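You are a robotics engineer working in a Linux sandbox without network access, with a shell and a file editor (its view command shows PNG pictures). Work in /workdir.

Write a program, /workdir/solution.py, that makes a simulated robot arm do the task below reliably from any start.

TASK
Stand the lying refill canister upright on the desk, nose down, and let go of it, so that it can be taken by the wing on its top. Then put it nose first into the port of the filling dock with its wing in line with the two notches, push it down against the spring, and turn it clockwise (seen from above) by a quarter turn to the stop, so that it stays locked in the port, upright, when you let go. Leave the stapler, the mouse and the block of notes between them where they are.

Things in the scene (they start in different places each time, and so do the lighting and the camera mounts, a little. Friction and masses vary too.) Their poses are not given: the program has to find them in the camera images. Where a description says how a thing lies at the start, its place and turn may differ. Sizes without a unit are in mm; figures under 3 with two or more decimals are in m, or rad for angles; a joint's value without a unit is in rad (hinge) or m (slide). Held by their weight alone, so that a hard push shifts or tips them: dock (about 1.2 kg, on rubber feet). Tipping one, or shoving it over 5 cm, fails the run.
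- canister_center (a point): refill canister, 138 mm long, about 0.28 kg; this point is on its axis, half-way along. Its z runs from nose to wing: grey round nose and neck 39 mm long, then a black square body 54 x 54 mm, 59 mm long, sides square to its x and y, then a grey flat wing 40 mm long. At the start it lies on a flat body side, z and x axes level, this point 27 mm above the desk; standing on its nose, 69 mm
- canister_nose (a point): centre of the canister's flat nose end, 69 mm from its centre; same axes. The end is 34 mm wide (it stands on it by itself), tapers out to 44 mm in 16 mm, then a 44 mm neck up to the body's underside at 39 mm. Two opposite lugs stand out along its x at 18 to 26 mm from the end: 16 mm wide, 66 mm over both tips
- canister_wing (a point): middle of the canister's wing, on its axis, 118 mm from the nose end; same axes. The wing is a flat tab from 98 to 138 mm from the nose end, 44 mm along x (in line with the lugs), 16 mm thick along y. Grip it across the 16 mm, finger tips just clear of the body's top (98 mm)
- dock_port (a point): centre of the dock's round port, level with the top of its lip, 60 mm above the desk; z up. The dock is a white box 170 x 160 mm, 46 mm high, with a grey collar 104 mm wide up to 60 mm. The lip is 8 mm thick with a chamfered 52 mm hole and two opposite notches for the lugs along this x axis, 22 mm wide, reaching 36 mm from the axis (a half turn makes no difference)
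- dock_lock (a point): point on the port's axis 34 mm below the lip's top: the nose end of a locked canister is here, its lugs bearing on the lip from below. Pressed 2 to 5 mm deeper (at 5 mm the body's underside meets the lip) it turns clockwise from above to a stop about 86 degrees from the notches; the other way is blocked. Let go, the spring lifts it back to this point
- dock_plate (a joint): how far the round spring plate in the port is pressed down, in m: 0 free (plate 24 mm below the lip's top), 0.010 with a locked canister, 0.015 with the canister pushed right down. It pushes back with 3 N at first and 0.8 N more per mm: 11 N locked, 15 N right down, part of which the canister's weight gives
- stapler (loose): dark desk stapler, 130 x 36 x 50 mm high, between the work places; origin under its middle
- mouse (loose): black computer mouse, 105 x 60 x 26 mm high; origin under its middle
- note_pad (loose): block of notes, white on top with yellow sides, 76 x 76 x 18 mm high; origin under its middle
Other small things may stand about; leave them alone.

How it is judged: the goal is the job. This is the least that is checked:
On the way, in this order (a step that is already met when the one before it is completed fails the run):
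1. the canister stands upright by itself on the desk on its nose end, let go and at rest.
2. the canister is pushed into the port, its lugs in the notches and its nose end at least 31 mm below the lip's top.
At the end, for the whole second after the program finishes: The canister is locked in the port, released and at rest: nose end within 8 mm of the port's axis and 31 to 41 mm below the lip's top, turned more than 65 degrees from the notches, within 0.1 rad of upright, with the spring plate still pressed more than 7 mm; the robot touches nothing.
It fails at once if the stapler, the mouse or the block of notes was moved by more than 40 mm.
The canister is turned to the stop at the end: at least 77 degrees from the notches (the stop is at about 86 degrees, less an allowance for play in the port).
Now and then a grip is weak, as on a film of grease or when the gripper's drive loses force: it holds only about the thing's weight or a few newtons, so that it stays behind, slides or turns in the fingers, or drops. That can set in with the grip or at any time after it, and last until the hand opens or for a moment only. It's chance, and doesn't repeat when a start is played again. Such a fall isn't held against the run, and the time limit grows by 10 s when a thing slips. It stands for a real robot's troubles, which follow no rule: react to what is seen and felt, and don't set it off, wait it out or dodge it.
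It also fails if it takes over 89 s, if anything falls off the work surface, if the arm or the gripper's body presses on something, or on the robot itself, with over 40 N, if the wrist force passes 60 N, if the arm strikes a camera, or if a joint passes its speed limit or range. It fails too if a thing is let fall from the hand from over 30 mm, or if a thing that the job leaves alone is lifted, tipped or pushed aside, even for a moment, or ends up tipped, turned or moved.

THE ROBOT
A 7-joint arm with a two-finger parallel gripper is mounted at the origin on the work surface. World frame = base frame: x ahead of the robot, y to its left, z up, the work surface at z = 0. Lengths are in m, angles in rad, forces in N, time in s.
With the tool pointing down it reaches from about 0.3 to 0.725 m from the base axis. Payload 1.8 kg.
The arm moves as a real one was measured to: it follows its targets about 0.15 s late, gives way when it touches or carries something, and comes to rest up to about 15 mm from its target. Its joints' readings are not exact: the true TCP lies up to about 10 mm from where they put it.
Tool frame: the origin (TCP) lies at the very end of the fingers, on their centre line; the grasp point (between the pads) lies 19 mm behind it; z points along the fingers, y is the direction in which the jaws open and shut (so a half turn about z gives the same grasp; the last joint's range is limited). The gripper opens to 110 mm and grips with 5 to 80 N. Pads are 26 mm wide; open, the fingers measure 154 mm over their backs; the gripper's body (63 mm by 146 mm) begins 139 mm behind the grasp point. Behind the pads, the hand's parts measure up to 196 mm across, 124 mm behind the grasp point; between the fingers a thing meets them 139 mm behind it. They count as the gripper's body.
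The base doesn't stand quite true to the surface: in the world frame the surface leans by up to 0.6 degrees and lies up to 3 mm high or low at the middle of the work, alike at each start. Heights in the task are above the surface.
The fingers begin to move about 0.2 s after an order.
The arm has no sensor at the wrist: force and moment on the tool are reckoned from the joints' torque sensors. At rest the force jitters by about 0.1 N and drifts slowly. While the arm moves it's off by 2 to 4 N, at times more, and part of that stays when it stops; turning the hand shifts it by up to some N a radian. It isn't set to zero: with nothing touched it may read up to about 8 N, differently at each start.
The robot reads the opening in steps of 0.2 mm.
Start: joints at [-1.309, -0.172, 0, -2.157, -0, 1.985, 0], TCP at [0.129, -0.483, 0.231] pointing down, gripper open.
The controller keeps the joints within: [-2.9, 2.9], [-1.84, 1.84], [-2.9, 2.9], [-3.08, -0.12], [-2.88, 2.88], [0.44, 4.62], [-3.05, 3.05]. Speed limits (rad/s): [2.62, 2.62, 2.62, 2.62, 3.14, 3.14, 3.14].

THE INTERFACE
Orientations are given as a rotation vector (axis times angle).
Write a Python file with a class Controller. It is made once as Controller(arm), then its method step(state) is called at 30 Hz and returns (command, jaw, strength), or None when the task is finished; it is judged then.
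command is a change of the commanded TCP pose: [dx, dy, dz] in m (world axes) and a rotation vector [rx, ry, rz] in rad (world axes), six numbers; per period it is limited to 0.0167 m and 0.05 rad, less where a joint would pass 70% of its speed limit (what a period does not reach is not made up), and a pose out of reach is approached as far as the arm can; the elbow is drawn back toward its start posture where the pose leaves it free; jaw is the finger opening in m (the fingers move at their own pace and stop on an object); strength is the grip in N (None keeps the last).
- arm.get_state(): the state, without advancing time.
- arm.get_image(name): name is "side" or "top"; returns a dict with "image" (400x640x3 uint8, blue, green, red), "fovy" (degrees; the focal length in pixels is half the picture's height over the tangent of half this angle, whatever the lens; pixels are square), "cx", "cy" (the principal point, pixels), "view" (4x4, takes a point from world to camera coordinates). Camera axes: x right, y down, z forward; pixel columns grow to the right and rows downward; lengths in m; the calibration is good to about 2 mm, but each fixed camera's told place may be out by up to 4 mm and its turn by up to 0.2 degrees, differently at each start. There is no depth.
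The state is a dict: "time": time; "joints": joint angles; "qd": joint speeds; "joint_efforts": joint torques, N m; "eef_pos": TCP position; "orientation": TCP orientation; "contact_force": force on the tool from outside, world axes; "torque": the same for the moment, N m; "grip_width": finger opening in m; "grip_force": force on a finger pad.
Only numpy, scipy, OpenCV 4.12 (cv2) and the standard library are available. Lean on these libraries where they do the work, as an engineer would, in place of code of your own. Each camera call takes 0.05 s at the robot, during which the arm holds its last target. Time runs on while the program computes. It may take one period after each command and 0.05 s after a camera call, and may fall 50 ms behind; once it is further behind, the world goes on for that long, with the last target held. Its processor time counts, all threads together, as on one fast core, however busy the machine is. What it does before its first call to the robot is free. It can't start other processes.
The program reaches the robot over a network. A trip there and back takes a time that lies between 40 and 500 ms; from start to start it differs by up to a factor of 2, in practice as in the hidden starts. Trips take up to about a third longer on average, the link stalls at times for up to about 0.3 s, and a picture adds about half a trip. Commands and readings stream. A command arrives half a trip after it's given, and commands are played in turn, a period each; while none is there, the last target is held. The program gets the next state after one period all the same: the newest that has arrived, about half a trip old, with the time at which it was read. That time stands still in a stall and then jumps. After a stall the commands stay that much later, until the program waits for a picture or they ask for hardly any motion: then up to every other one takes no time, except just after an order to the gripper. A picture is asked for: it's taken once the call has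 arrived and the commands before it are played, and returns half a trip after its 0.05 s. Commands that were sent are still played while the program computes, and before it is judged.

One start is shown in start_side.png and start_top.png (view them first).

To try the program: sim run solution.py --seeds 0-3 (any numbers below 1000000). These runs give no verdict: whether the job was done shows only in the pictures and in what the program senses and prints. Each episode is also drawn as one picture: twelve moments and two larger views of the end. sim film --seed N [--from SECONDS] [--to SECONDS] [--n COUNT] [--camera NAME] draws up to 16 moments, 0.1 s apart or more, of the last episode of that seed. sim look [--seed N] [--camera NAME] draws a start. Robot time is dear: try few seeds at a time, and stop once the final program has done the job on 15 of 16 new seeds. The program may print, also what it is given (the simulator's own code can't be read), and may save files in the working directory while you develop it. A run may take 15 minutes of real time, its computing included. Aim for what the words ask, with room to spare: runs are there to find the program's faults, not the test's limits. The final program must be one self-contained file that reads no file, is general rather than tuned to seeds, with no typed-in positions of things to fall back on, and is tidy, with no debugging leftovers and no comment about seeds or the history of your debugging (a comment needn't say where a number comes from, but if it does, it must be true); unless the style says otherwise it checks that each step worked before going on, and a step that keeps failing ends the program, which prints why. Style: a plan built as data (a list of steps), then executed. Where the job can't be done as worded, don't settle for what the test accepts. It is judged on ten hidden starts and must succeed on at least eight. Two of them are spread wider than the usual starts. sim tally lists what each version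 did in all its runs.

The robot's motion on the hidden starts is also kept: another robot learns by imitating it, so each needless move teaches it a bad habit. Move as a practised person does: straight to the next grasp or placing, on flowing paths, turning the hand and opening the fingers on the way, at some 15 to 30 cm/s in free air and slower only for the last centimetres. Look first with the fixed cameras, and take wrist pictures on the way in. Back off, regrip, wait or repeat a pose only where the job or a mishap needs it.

View /workdir/start_side.png

View /workdir/start_top.png

```bash
cd /workdir; ls -la; sim --help; sim run --help; sim look --help; sim film --help; nproc; python3 -c "import sys,scipy,numpy;print(sys.version,scipy.__version__,numpy.__version__)"; pip list 2>/dev/null
```

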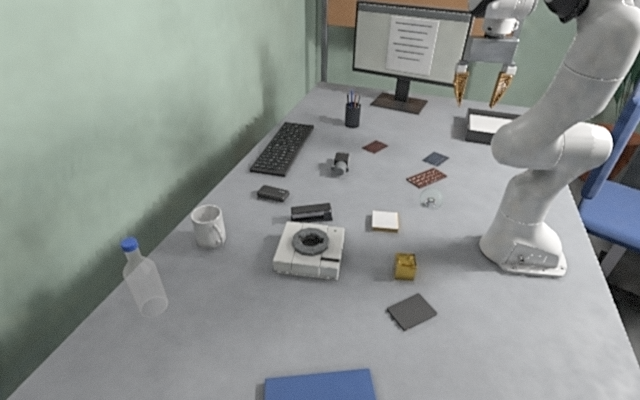

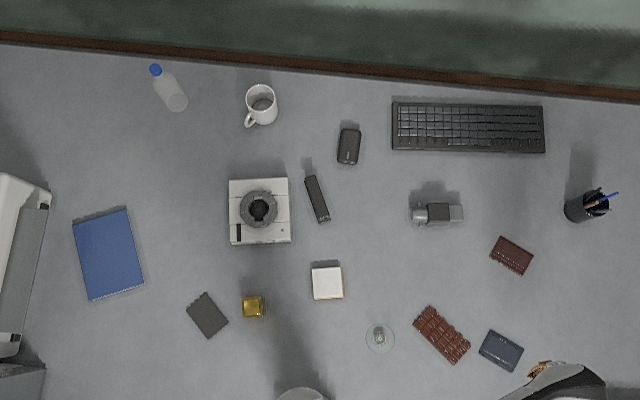

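```text
total 660
drwxr-xr-x  3 agent agent   4096 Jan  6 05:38 .
drwxr-xr-x 23 root  root    4096 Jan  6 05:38 ..
drwxr-xr-x  2 agent agent   4096 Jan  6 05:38 pics
-rw-r--r--  1 agent agent 332600 Jan  1  1970 start_side.png
-rw-r--r--  1 agent agent 323707 Jan  1  1970 start_top.png
usage: sim [-h] {run,look,film,tally} ...

positional arguments:
  {run,look,film,tally}

options:
  -h, --help            show this help message and exit
usage: sim run [-h] [--seeds SEEDS] [--film] program

positional arguments:
  program

options:
  -h, --help     show this help message and exit
  --seeds SEEDS
  --film
usage: sim look [-h] [--seed SEED] [--camera CAMERA]

options:
  -h, --help       show this help message and exit
  --seed SEED
  --camera CAMERA
usage: sim film [-h] [--seed SEED] [--from START] [--to STOP] [--n N]
                [--camera CAMERA]

options:
  -h, --help       show this help message and exit
  --seed SEED
  --from START
  --to STOP
  --n N
  --camera CAMERA
4
3.13.15 (main, Aug  5 2026, 12:25:43) [GCC 15.3.0] 1.16.1 2.3.5
```

```bash
cd /workdir; mkdir -p data dev; for s in 0 1 2; do sim look --seed $s; done; ls pics; sim tally
cat > dev/grab.py <<'E'
import numpy as np, pickle, os, time
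class Controller:
    def __init__(s, arm):
        s.arm=arm
        st=arm.get_state()
        d={'state':st}
        for n in ('top','side'):
            d[n]=[arm.get_image(n) for _ in range(2)]
        k=len([f for f in os.listdir('/workdir/data') if f.startswith('g')])
        pickle.dump(d,open('/workdir/data/g%03d.pkl'%k,'wb'))
        print(k,st)
        for n in ('top','side'):
            print(n,{a:b for a,b in d[n][0].items() if a!='image'})
        print(arm.get_state()['time'])
    def step(s,state): return None
E
sim run dev/grab.py --seeds 0-1; ls data pics
```

```text
picture: /workdir/pics/look_1.png
picture: /workdir/pics/look_2.png
picture: /workdir/pics/look_3.png
look_1.png
look_2.png
look_3.png
no runs yet
seed 0: ran (1.91 s)
  peaks (forces smoothed over 0.04 s; joint_speed as a share of its limit): {'wrist_N': 0.12, 'joint_speed': 0.0}
  printed:
    1 {'time': 0.0, 'joints': array([-1.30901580e+00, -1.68565104e-01,  2.99377020e-05, -2.15618504e+00,
           -1.30734457e-07,  1.98536884e+00,  2.95370327e-05]), 'qd': array([-5.85276666e-04,  2.60789850e-04, -6.18034681e-04,  1.02790041e-04,
           -1.61630626e-05,  1.29875742e-03, -4.60910221e-05]), 'joint_efforts': array([ -1.98282785, -30.21973299,  -2.12648206,  28.65535074,
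             0.31041958,   3.80286876,   0.07448362]), 'eef_pos': array([ 0.12942818, -0.48301409,  0.22983563]), 'orientation': array([-2.49129009,  1.91167141,  0.00280905]), 'contact_force': array([ 2.56566358,  3.00720996, -4.91434336]), 'torque': array([ 0.49508018, -0.19148025,  0.13937504]), 'grip_force': 0.0, 'grip_width': 0.110532}
    top {'fovy': 42.77981671605941, 'cx': 317.5273103053501, 'cy': 200.11091893050028, 'view': array([[-0.00586041, -0.99997779, -0.00317509,  0.01569646],
           [-0.9798261 ,  0.00637655, -0.19975021,  0.5516354 ],
           [ 0.19976602,  0.00194042, -0.97984171,  1.2918605 ],
           [ 0.        ,  0.        ,  0.        ,  1.        ]])}
    side {'fovy': 56.85061990221733, 'cx': 324.33996507617127, 'cy': 202.10537622724146, 'view': array([[-0.95808183, -0.28637137,  0.00840466,  0.53271228],
           [-0.17456532,  0.56026027, -0.80971314,  0.13906563],
           [ 0.22716987, -0.77723861, -0.5867657 ,  1.06728094],
           [ 0.        ,  0.        ,  0.        ,  1.        ]])}
    0.575
seed 1: ran (1.93 s)
  peaks (forces smoothed over 0.04 s; joint_speed as a share of its limit): {'wrist_N': 0.12, 'joint_speed': 0.0}
  printed:
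    0 {'time': 0.0, 'joints': array([-1.30899685e+00, -1.68547739e-01,  3.51393839e-06, -2.15620390e+00,
            5.22165916e-06,  1.98541896e+00, -7.91378890e-06]), 'qd': array([-4.92507854e-04,  4.96389418e-04,  5.92314655e-04,  6.51605787e-04,
            6.34703113e-05,  8.17214858e-04,  1.35659991e-04]), 'joint_efforts': array([  0.38538111, -28.80916233,   0.27076956,  25.37132046,
             0.84817913,   2.38343923,  -0.07026652]), 'eef_pos': array([ 0.12942862, -0.48302184,  0.22982242]), 'orientation': array([-2.49131786,  1.91163692,  0.00278278]), 'contact_force': array([-0.08372844, -4.23864345, -1.30424195]), 'torque': array([-0.00259469, -0.01124747,  0.00412346]), 'grip_force': 0.0, 'grip_width': 0.110532}
    top {'fovy': 42.77981671605941, 'cx': 317.5273103053501, 'cy': 200.11091893050028, 'view': array([[-0.03851043, -0.99917863, -0.0126103 ,  0.04730787],
           [-0.97773198,  0.04028312, -0.20595494,  0.54870056],
           [ 0.20629375,  0.00439808, -0.97848022,  1.31332455],
           [ 0.        ,  0.        ,  0.        ,  1.        ]])}
    side {'fovy': 56.85061990221733, 'cx': 324.33996507617127, 'cy': 202.10537622724146, 'view': array([[-0.9654874 , -0.25925388, -0.02493   ,  0.53839784],
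           [-0.13476286,  0.57918175, -0.80398226,  0.10910688],
           [ 0.22287452, -0.77287511, -0.59413047,  1.08977199],
           [ 0.        ,  0.        ,  0.        ,  1.        ]])}
    0.6
2 run
data:
g000.pkl
g001.pkl

pics:
look_1.png
look_2.png
look_3.png
```

View /workdir/pics/look_1.png

View /workdir/pics/look_2.png

View /workdir/pics/look_3.png

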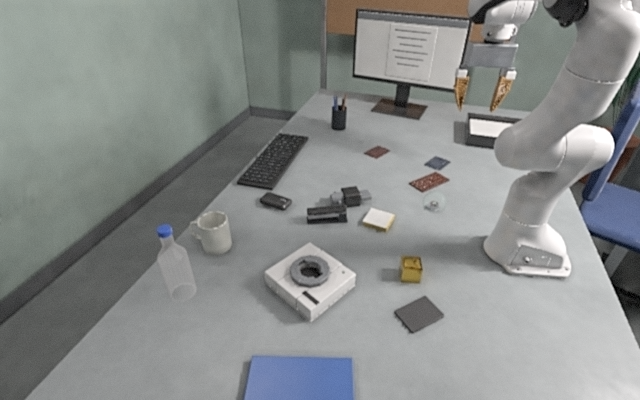

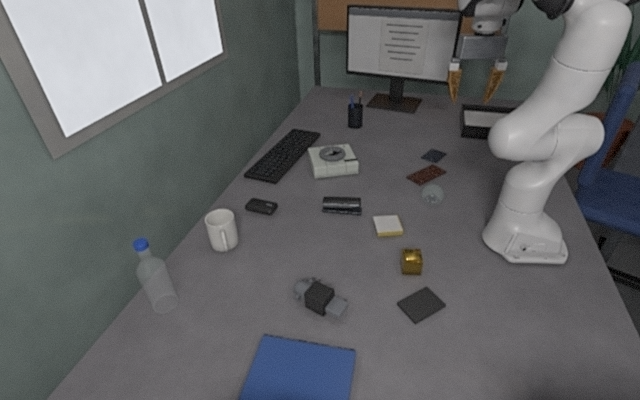

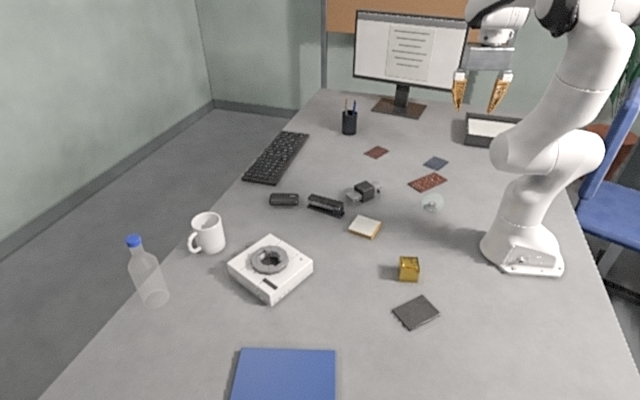

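```bash
cd /workdir; rm data/*; cat > dev/grab.py <<'E'
import numpy as np, pickle, os, time
class Controller:
    def __init__(s, arm):
        st=arm.get_state()
        d={'state':st}
        for n in ('top','side'):
            d[n]=[arm.get_image(n) for _ in range(2)]
        k='%08x'%(int(abs(d['top'][0]['view'][0,3])*1e9))
        pickle.dump(d,open('/workdir/data/g%s.pkl'%k,'wb'))
        print(k,arm.get_state()['time'])
    def step(s,state): return None
E
sim run dev/grab.py --seeds 0-15 > data/log.txt; python3 - <<'E'
import re,os
t=open('/workdir/data/log.txt').read()
for s,k,tt in re.findall(r'seed (\d+):.*?printed:\s+(\w+) ([\d.]+)',t,re.S):
    os.rename(f'/workdir/data/g{k}.pkl',f'/workdir/data/s{s}.pkl'); print(s,tt)
import pickle,cv2,numpy as np
ims=[pickle.load(open(f'/workdir/data/s{s}.pkl','rb'))['top'][0]['image'] for s in range(16)]
for j in range(2):
    cv2.imwrite(f'/workdir/pics/m{j}.png',np.vstack([np.hstack(ims[j*8+i*2:j*8+i*2+2]) for i in range(4)]))
E
```

View /workdir/pics/m0.png

View /workdir/pics/m1.png

```text
0 0.575
1 0.6
2 0.475
3 0.5333
4 0.6083
5 0.5167
6 0.55
7 0.6417
8 0.4583
9 0.4833
10 0.5167
11 0.5417
12 0.4583
13 0.4833
14 0.4667
15 0.5583
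```

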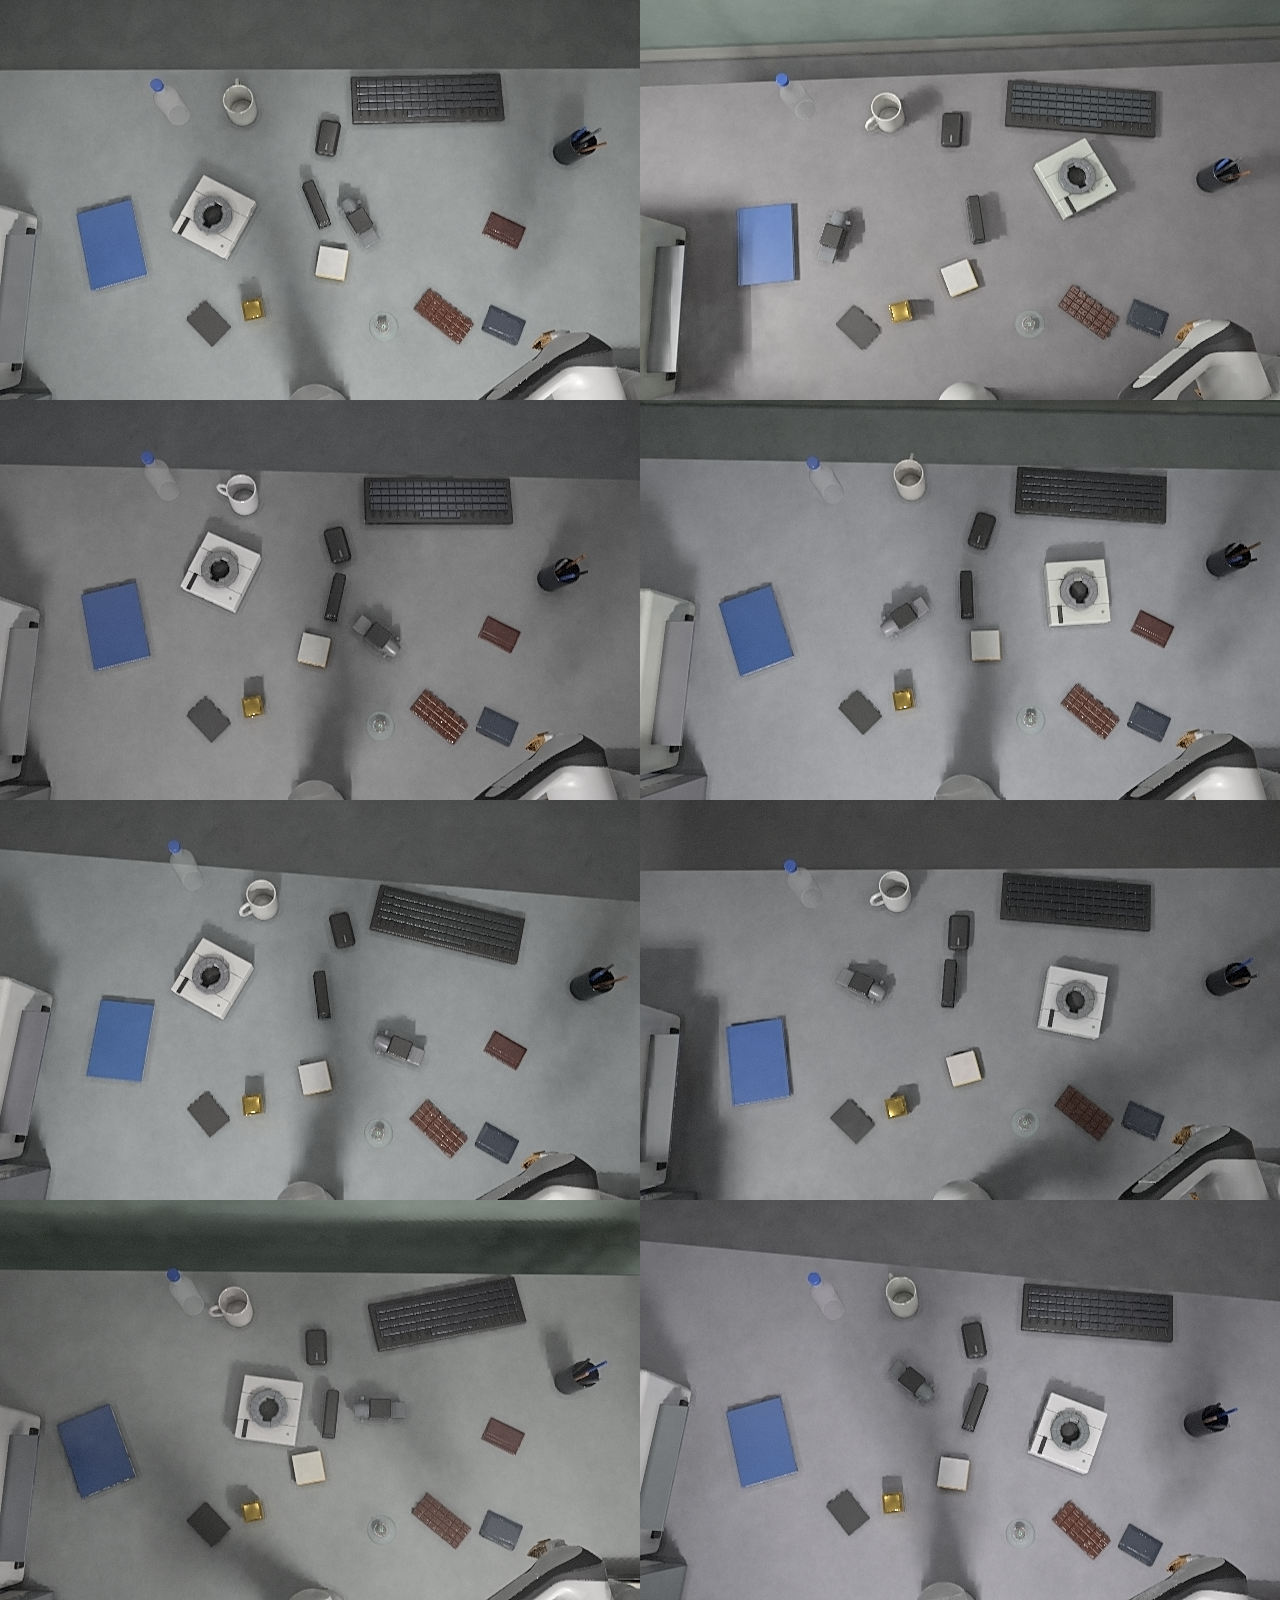

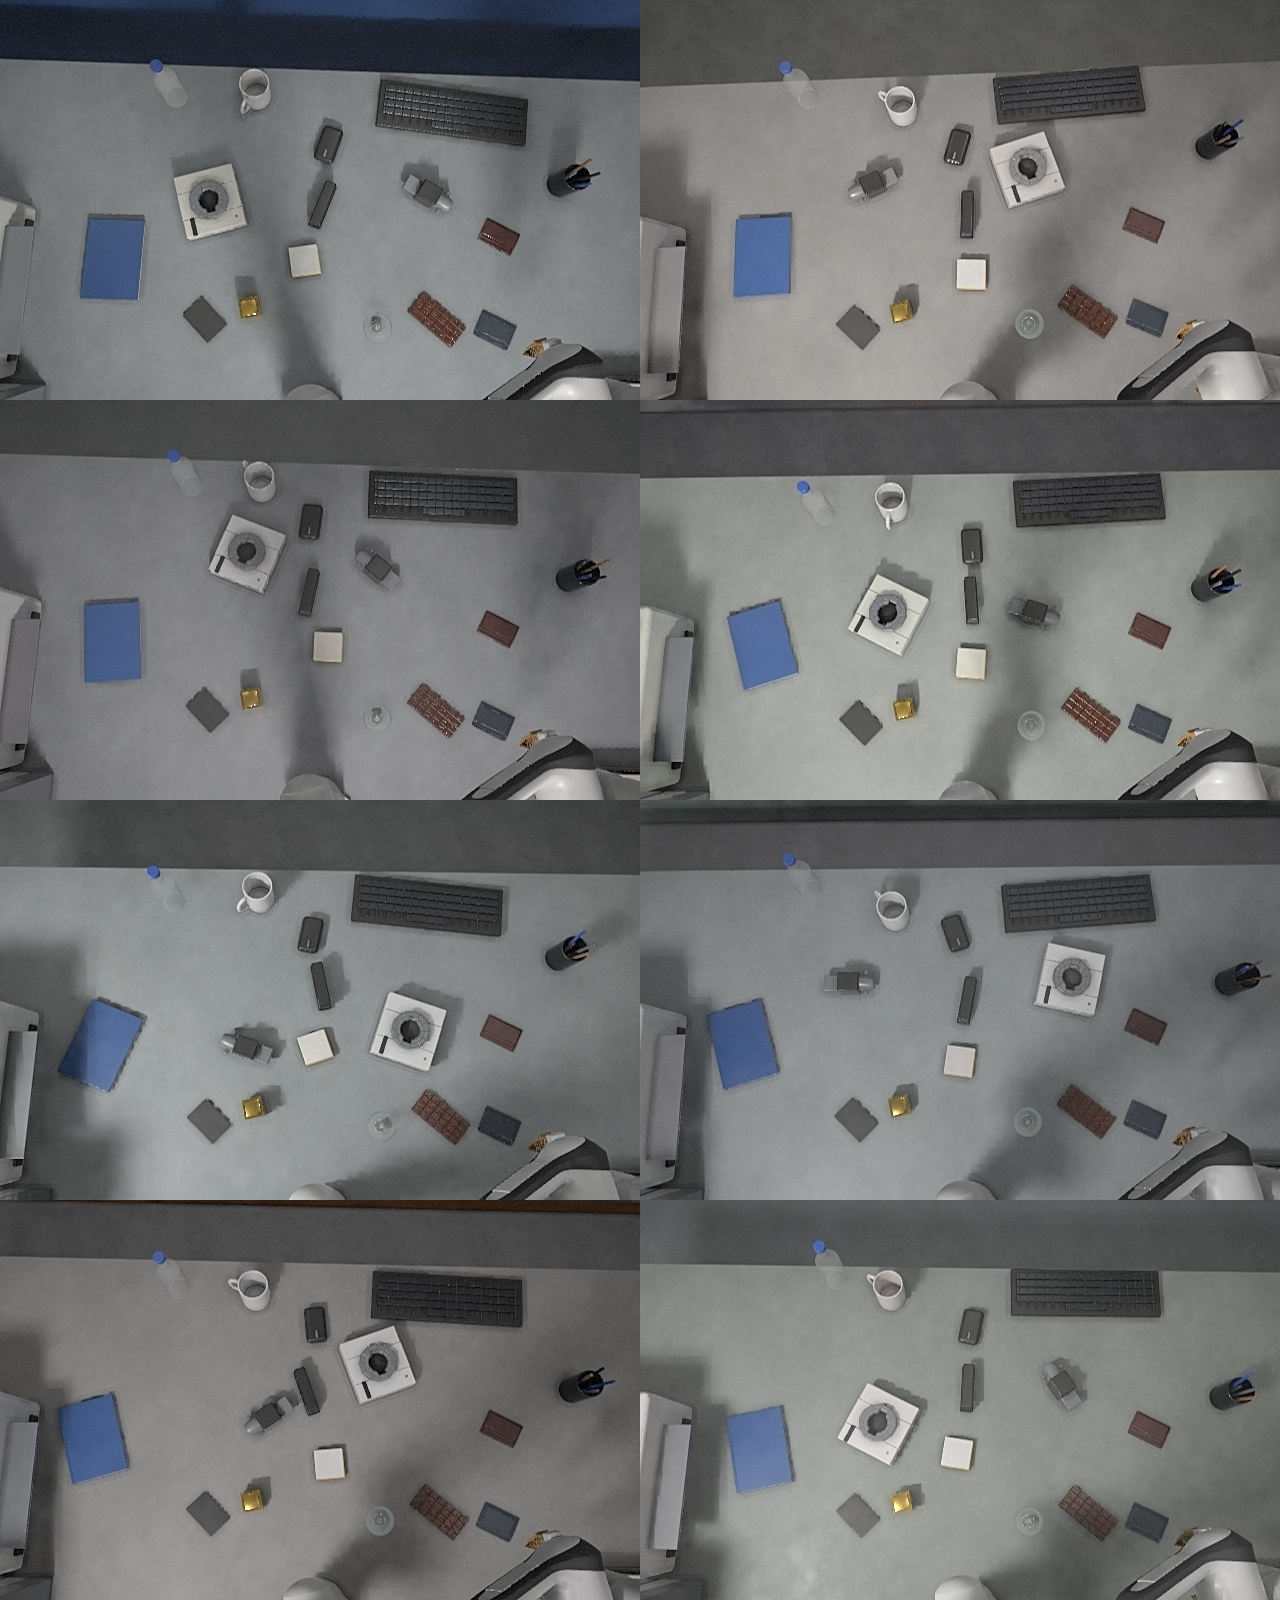

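```bash
cd /workdir; cat > dev/common.py <<'E'
import pickle,cv2,numpy as np
def load(s): return pickle.load(open(f'/workdir/data/s{s}.pkl','rb'))
def K(c):
    f=200/np.tan(np.radians(c['fovy'])/2); return f,c['cx'],c['cy']
def proj(c,P):
    f,cx,cy=K(c);Q=np.asarray(P)@c['view'][:3,:3].T+c['view'][:3,3]
    return np.stack([f*Q[...,0]/Q[...,2]+cx,f*Q[...,1]/Q[...,2]+cy],-1)
def unproj(c,uv,z):
    f,cx,cy=K(c);R=c['view'][:3,:3];o=-R.T@c['view'][:3,3]
    d=R.T@np.array([(uv[0]-cx)/f,(uv[1]-cy)/f,1]);return o+d*(z-o[2])/d[2]
def crop(c,P,r=40,s=6):
    u=proj(c,P);M=np.array([[s,0,r*s-s*u[0]],[0,s,r*s-s*u[1]]])
    return cv2.warpAffine(c['image'],M,(2*r*s,2*r*s),flags=cv2.INTER_CUBIC),M
CAN={0:(358,221),1:(194,236),2:(378,235),3:(265,214),4:(400,248),5:(224,184),6:(381,208),7:(272,180),8:(428,191),9:(234,183),10:(378,167),11:(395,212),12:(246,246),13:(211,182),14:(268,216),15:(424,185)}
DOCK={0:(213,215),1:(437,176),2:(219,169),3:(439,190),4:(212,175),5:(435,199),6:(268,207),7:(429,232),8:(209,198),9:(388,167),10:(246,151),11:(247,211),12:(408,229),13:(431,177),14:(378,162),15:(238,221)}
E
cd dev; python3 - <<'E'
from common import *
rows=[];rows2=[]
for s in range(16):
    d=load(s);t=d['top'][0];sd=d['side'][0]
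    P=unproj(t,CAN[s],.054);D=unproj(t,DOCK[s],.06);print(s,P.round(3),D.round(3))
    P[2]=.027
    rows.append(np.hstack([crop(t,P,40,4)[0],crop(sd,P,40,4)[0]]))
    rows2.append(np.hstack([crop(t,D,50,5)[0],crop(sd,D,50,5)[0]]))
cv2.imwrite('../pics/m0.png',np.vstack([np.hstack(rows[i*2:i*2+2]) for i in range(5)]))
cv2.imwrite('../pics/m1.png',np.vstack([rows2[i] for i in (0,1,6)]))
for n in('top','side'):
    v=d[n][0]['view'];print(n,-v[:3,:3].T@v[:3,3], K(d[n][0]), np.std(d[n][0]['image'].astype(float)-d[n][1]['image']))
E
```

View /workdir/pics/m0.png

View /workdir/pics/m1.png

```text
0 [ 0.496 -0.093  0.054] [0.513 0.286 0.06 ]
1 [0.467 0.358 0.054] [ 0.603 -0.299  0.06 ]
2 [ 0.464 -0.149  0.054] [0.635 0.282 0.06 ]
3 [0.492 0.179 0.054] [ 0.567 -0.285  0.06 ]
4 [ 0.443 -0.198  0.054] [0.598 0.322 0.06 ]
5 [0.591 0.266 0.054] [ 0.541 -0.297  0.06 ]
6 [ 0.538 -0.159  0.054] [0.536 0.141 0.06 ]
7 [0.591 0.163 0.054] [ 0.492 -0.262  0.06 ]
8 [ 0.584 -0.29   0.054] [0.548 0.294 0.06 ]
9 [0.618 0.244 0.054] [ 0.642 -0.177  0.06 ]
10 [ 0.627 -0.154  0.054] [0.661 0.206 0.06 ]
11 [ 0.515 -0.174  0.054] [0.52  0.224 0.06 ]
12 [0.427 0.202 0.054] [ 0.473 -0.224  0.06 ]
13 [0.599 0.312 0.054] [ 0.605 -0.282  0.06 ]
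14 [0.485 0.145 0.054] [ 0.638 -0.145  0.06 ]
15 [ 0.583 -0.249  0.054] [0.476 0.249 0.06 ]
top [0.27263526 0.02422139 1.40249982] (np.float64(510.60456039996893), 317.5273103053501, 200.11091893050028) 2.5994004920292615
side [0.28696793 0.91451535 0.76405726] (np.float64(369.50203610637), 324.33996507617127, 202.10537622724146) 2.9131566489708502
```

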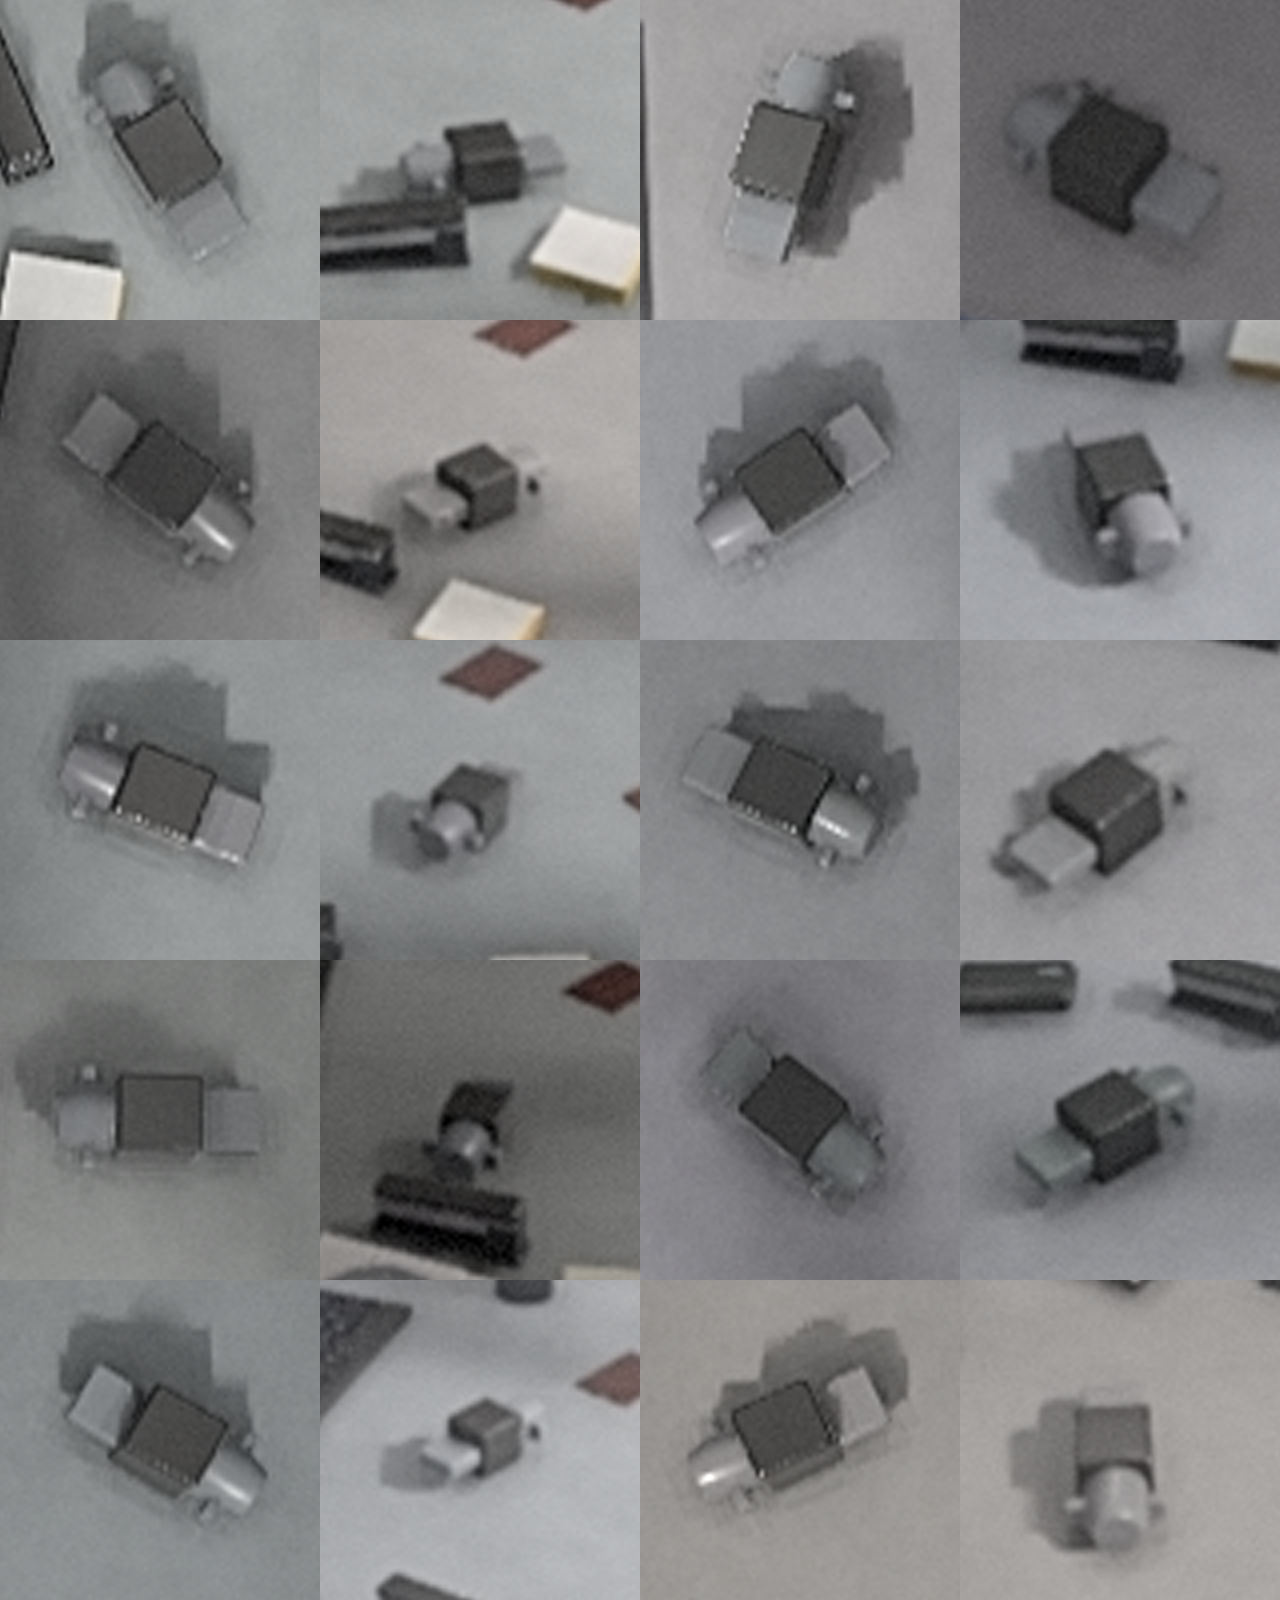

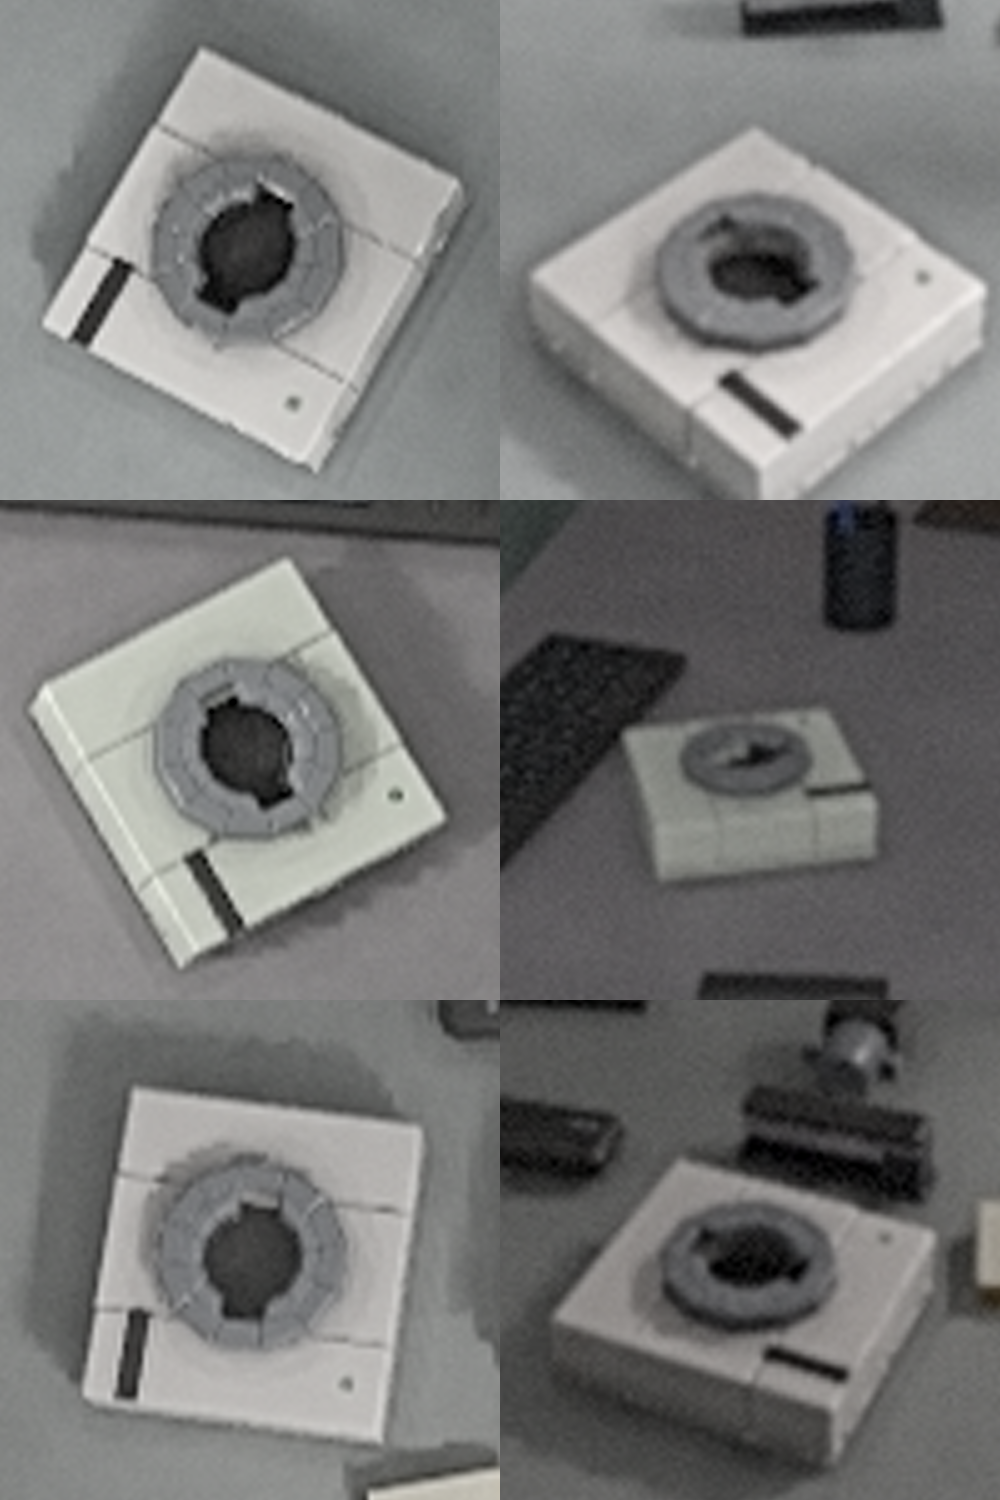

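```bash
cd /workdir/dev; cat > kin.py <<'E'
import numpy as np
from scipy.spatial.transform import Rotation as Rot
DH=[(0,.333,0),(0,0,-np.pi/2),(0,.316,np.pi/2),(.0825,0,np.pi/2),(-.0825,.384,-np.pi/2),(0,0,np.pi/2),(.088,0,np.pi/2)]
def frames(q):
    T=np.eye(4);o=[]
    for (a,d,al),t in zip(DH,q):
        ca,sa,c,s=np.cos(al),np.sin(al),np.cos(t),np.sin(t)
        T=T@np.array([[c,-s,0,a],[s*ca,c*ca,-sa,-d*sa],[s*sa,c*sa,ca,d*ca],[0,0,0,1]]);o.append(T)
    return o
E
python3 - <<'E'
from common import *;from kin import *
np.set_printoptions(precision=4,suppress=True)
for s in range(3):
    st=load(s)['state'];T=frames(st['joints'])[-1]
    print(T[:3,:3].T@(st['eef_pos']-T[:3,3]),Rot.from_matrix(T[:3,:3].T@Rot.from_rotvec(st['orientation']).as_matrix()).as_rotvec())
# rectified dock
out=[]
for s in (0,1,6,8):
    t=load(s)['top'][0];D=unproj(t,DOCK[s],.06)
    g=np.arange(-.13,.13,.0005);X,Y=np.meshgrid(g,g,indexing='ij')
    uv=proj(t,np.stack([D[0]-X,D[1]-Y,0*X+.046],-1)).astype('f')
    out.append(cv2.remap(t['image'],uv[...,0],uv[...,1],cv2.INTER_CUBIC))
r=[]
for s in (0,2,3):
    d=load(s);r.append(crop(d['side'][0],d['state']['eef_pos']+[0,0,.1],65,4)[0])
cv2.imwrite('../pics/m0.png',np.vstack([np.hstack(out[:3]),np.hstack(r)]))
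E
```

View /workdir/pics/m0.png

```text
[-0.     -0.      0.3483] [0. 0. 0.]
[-0.     -0.      0.3483] [ 0. -0.  0.]
[-0.     -0.      0.3483] [ 0.  0. -0.]
```

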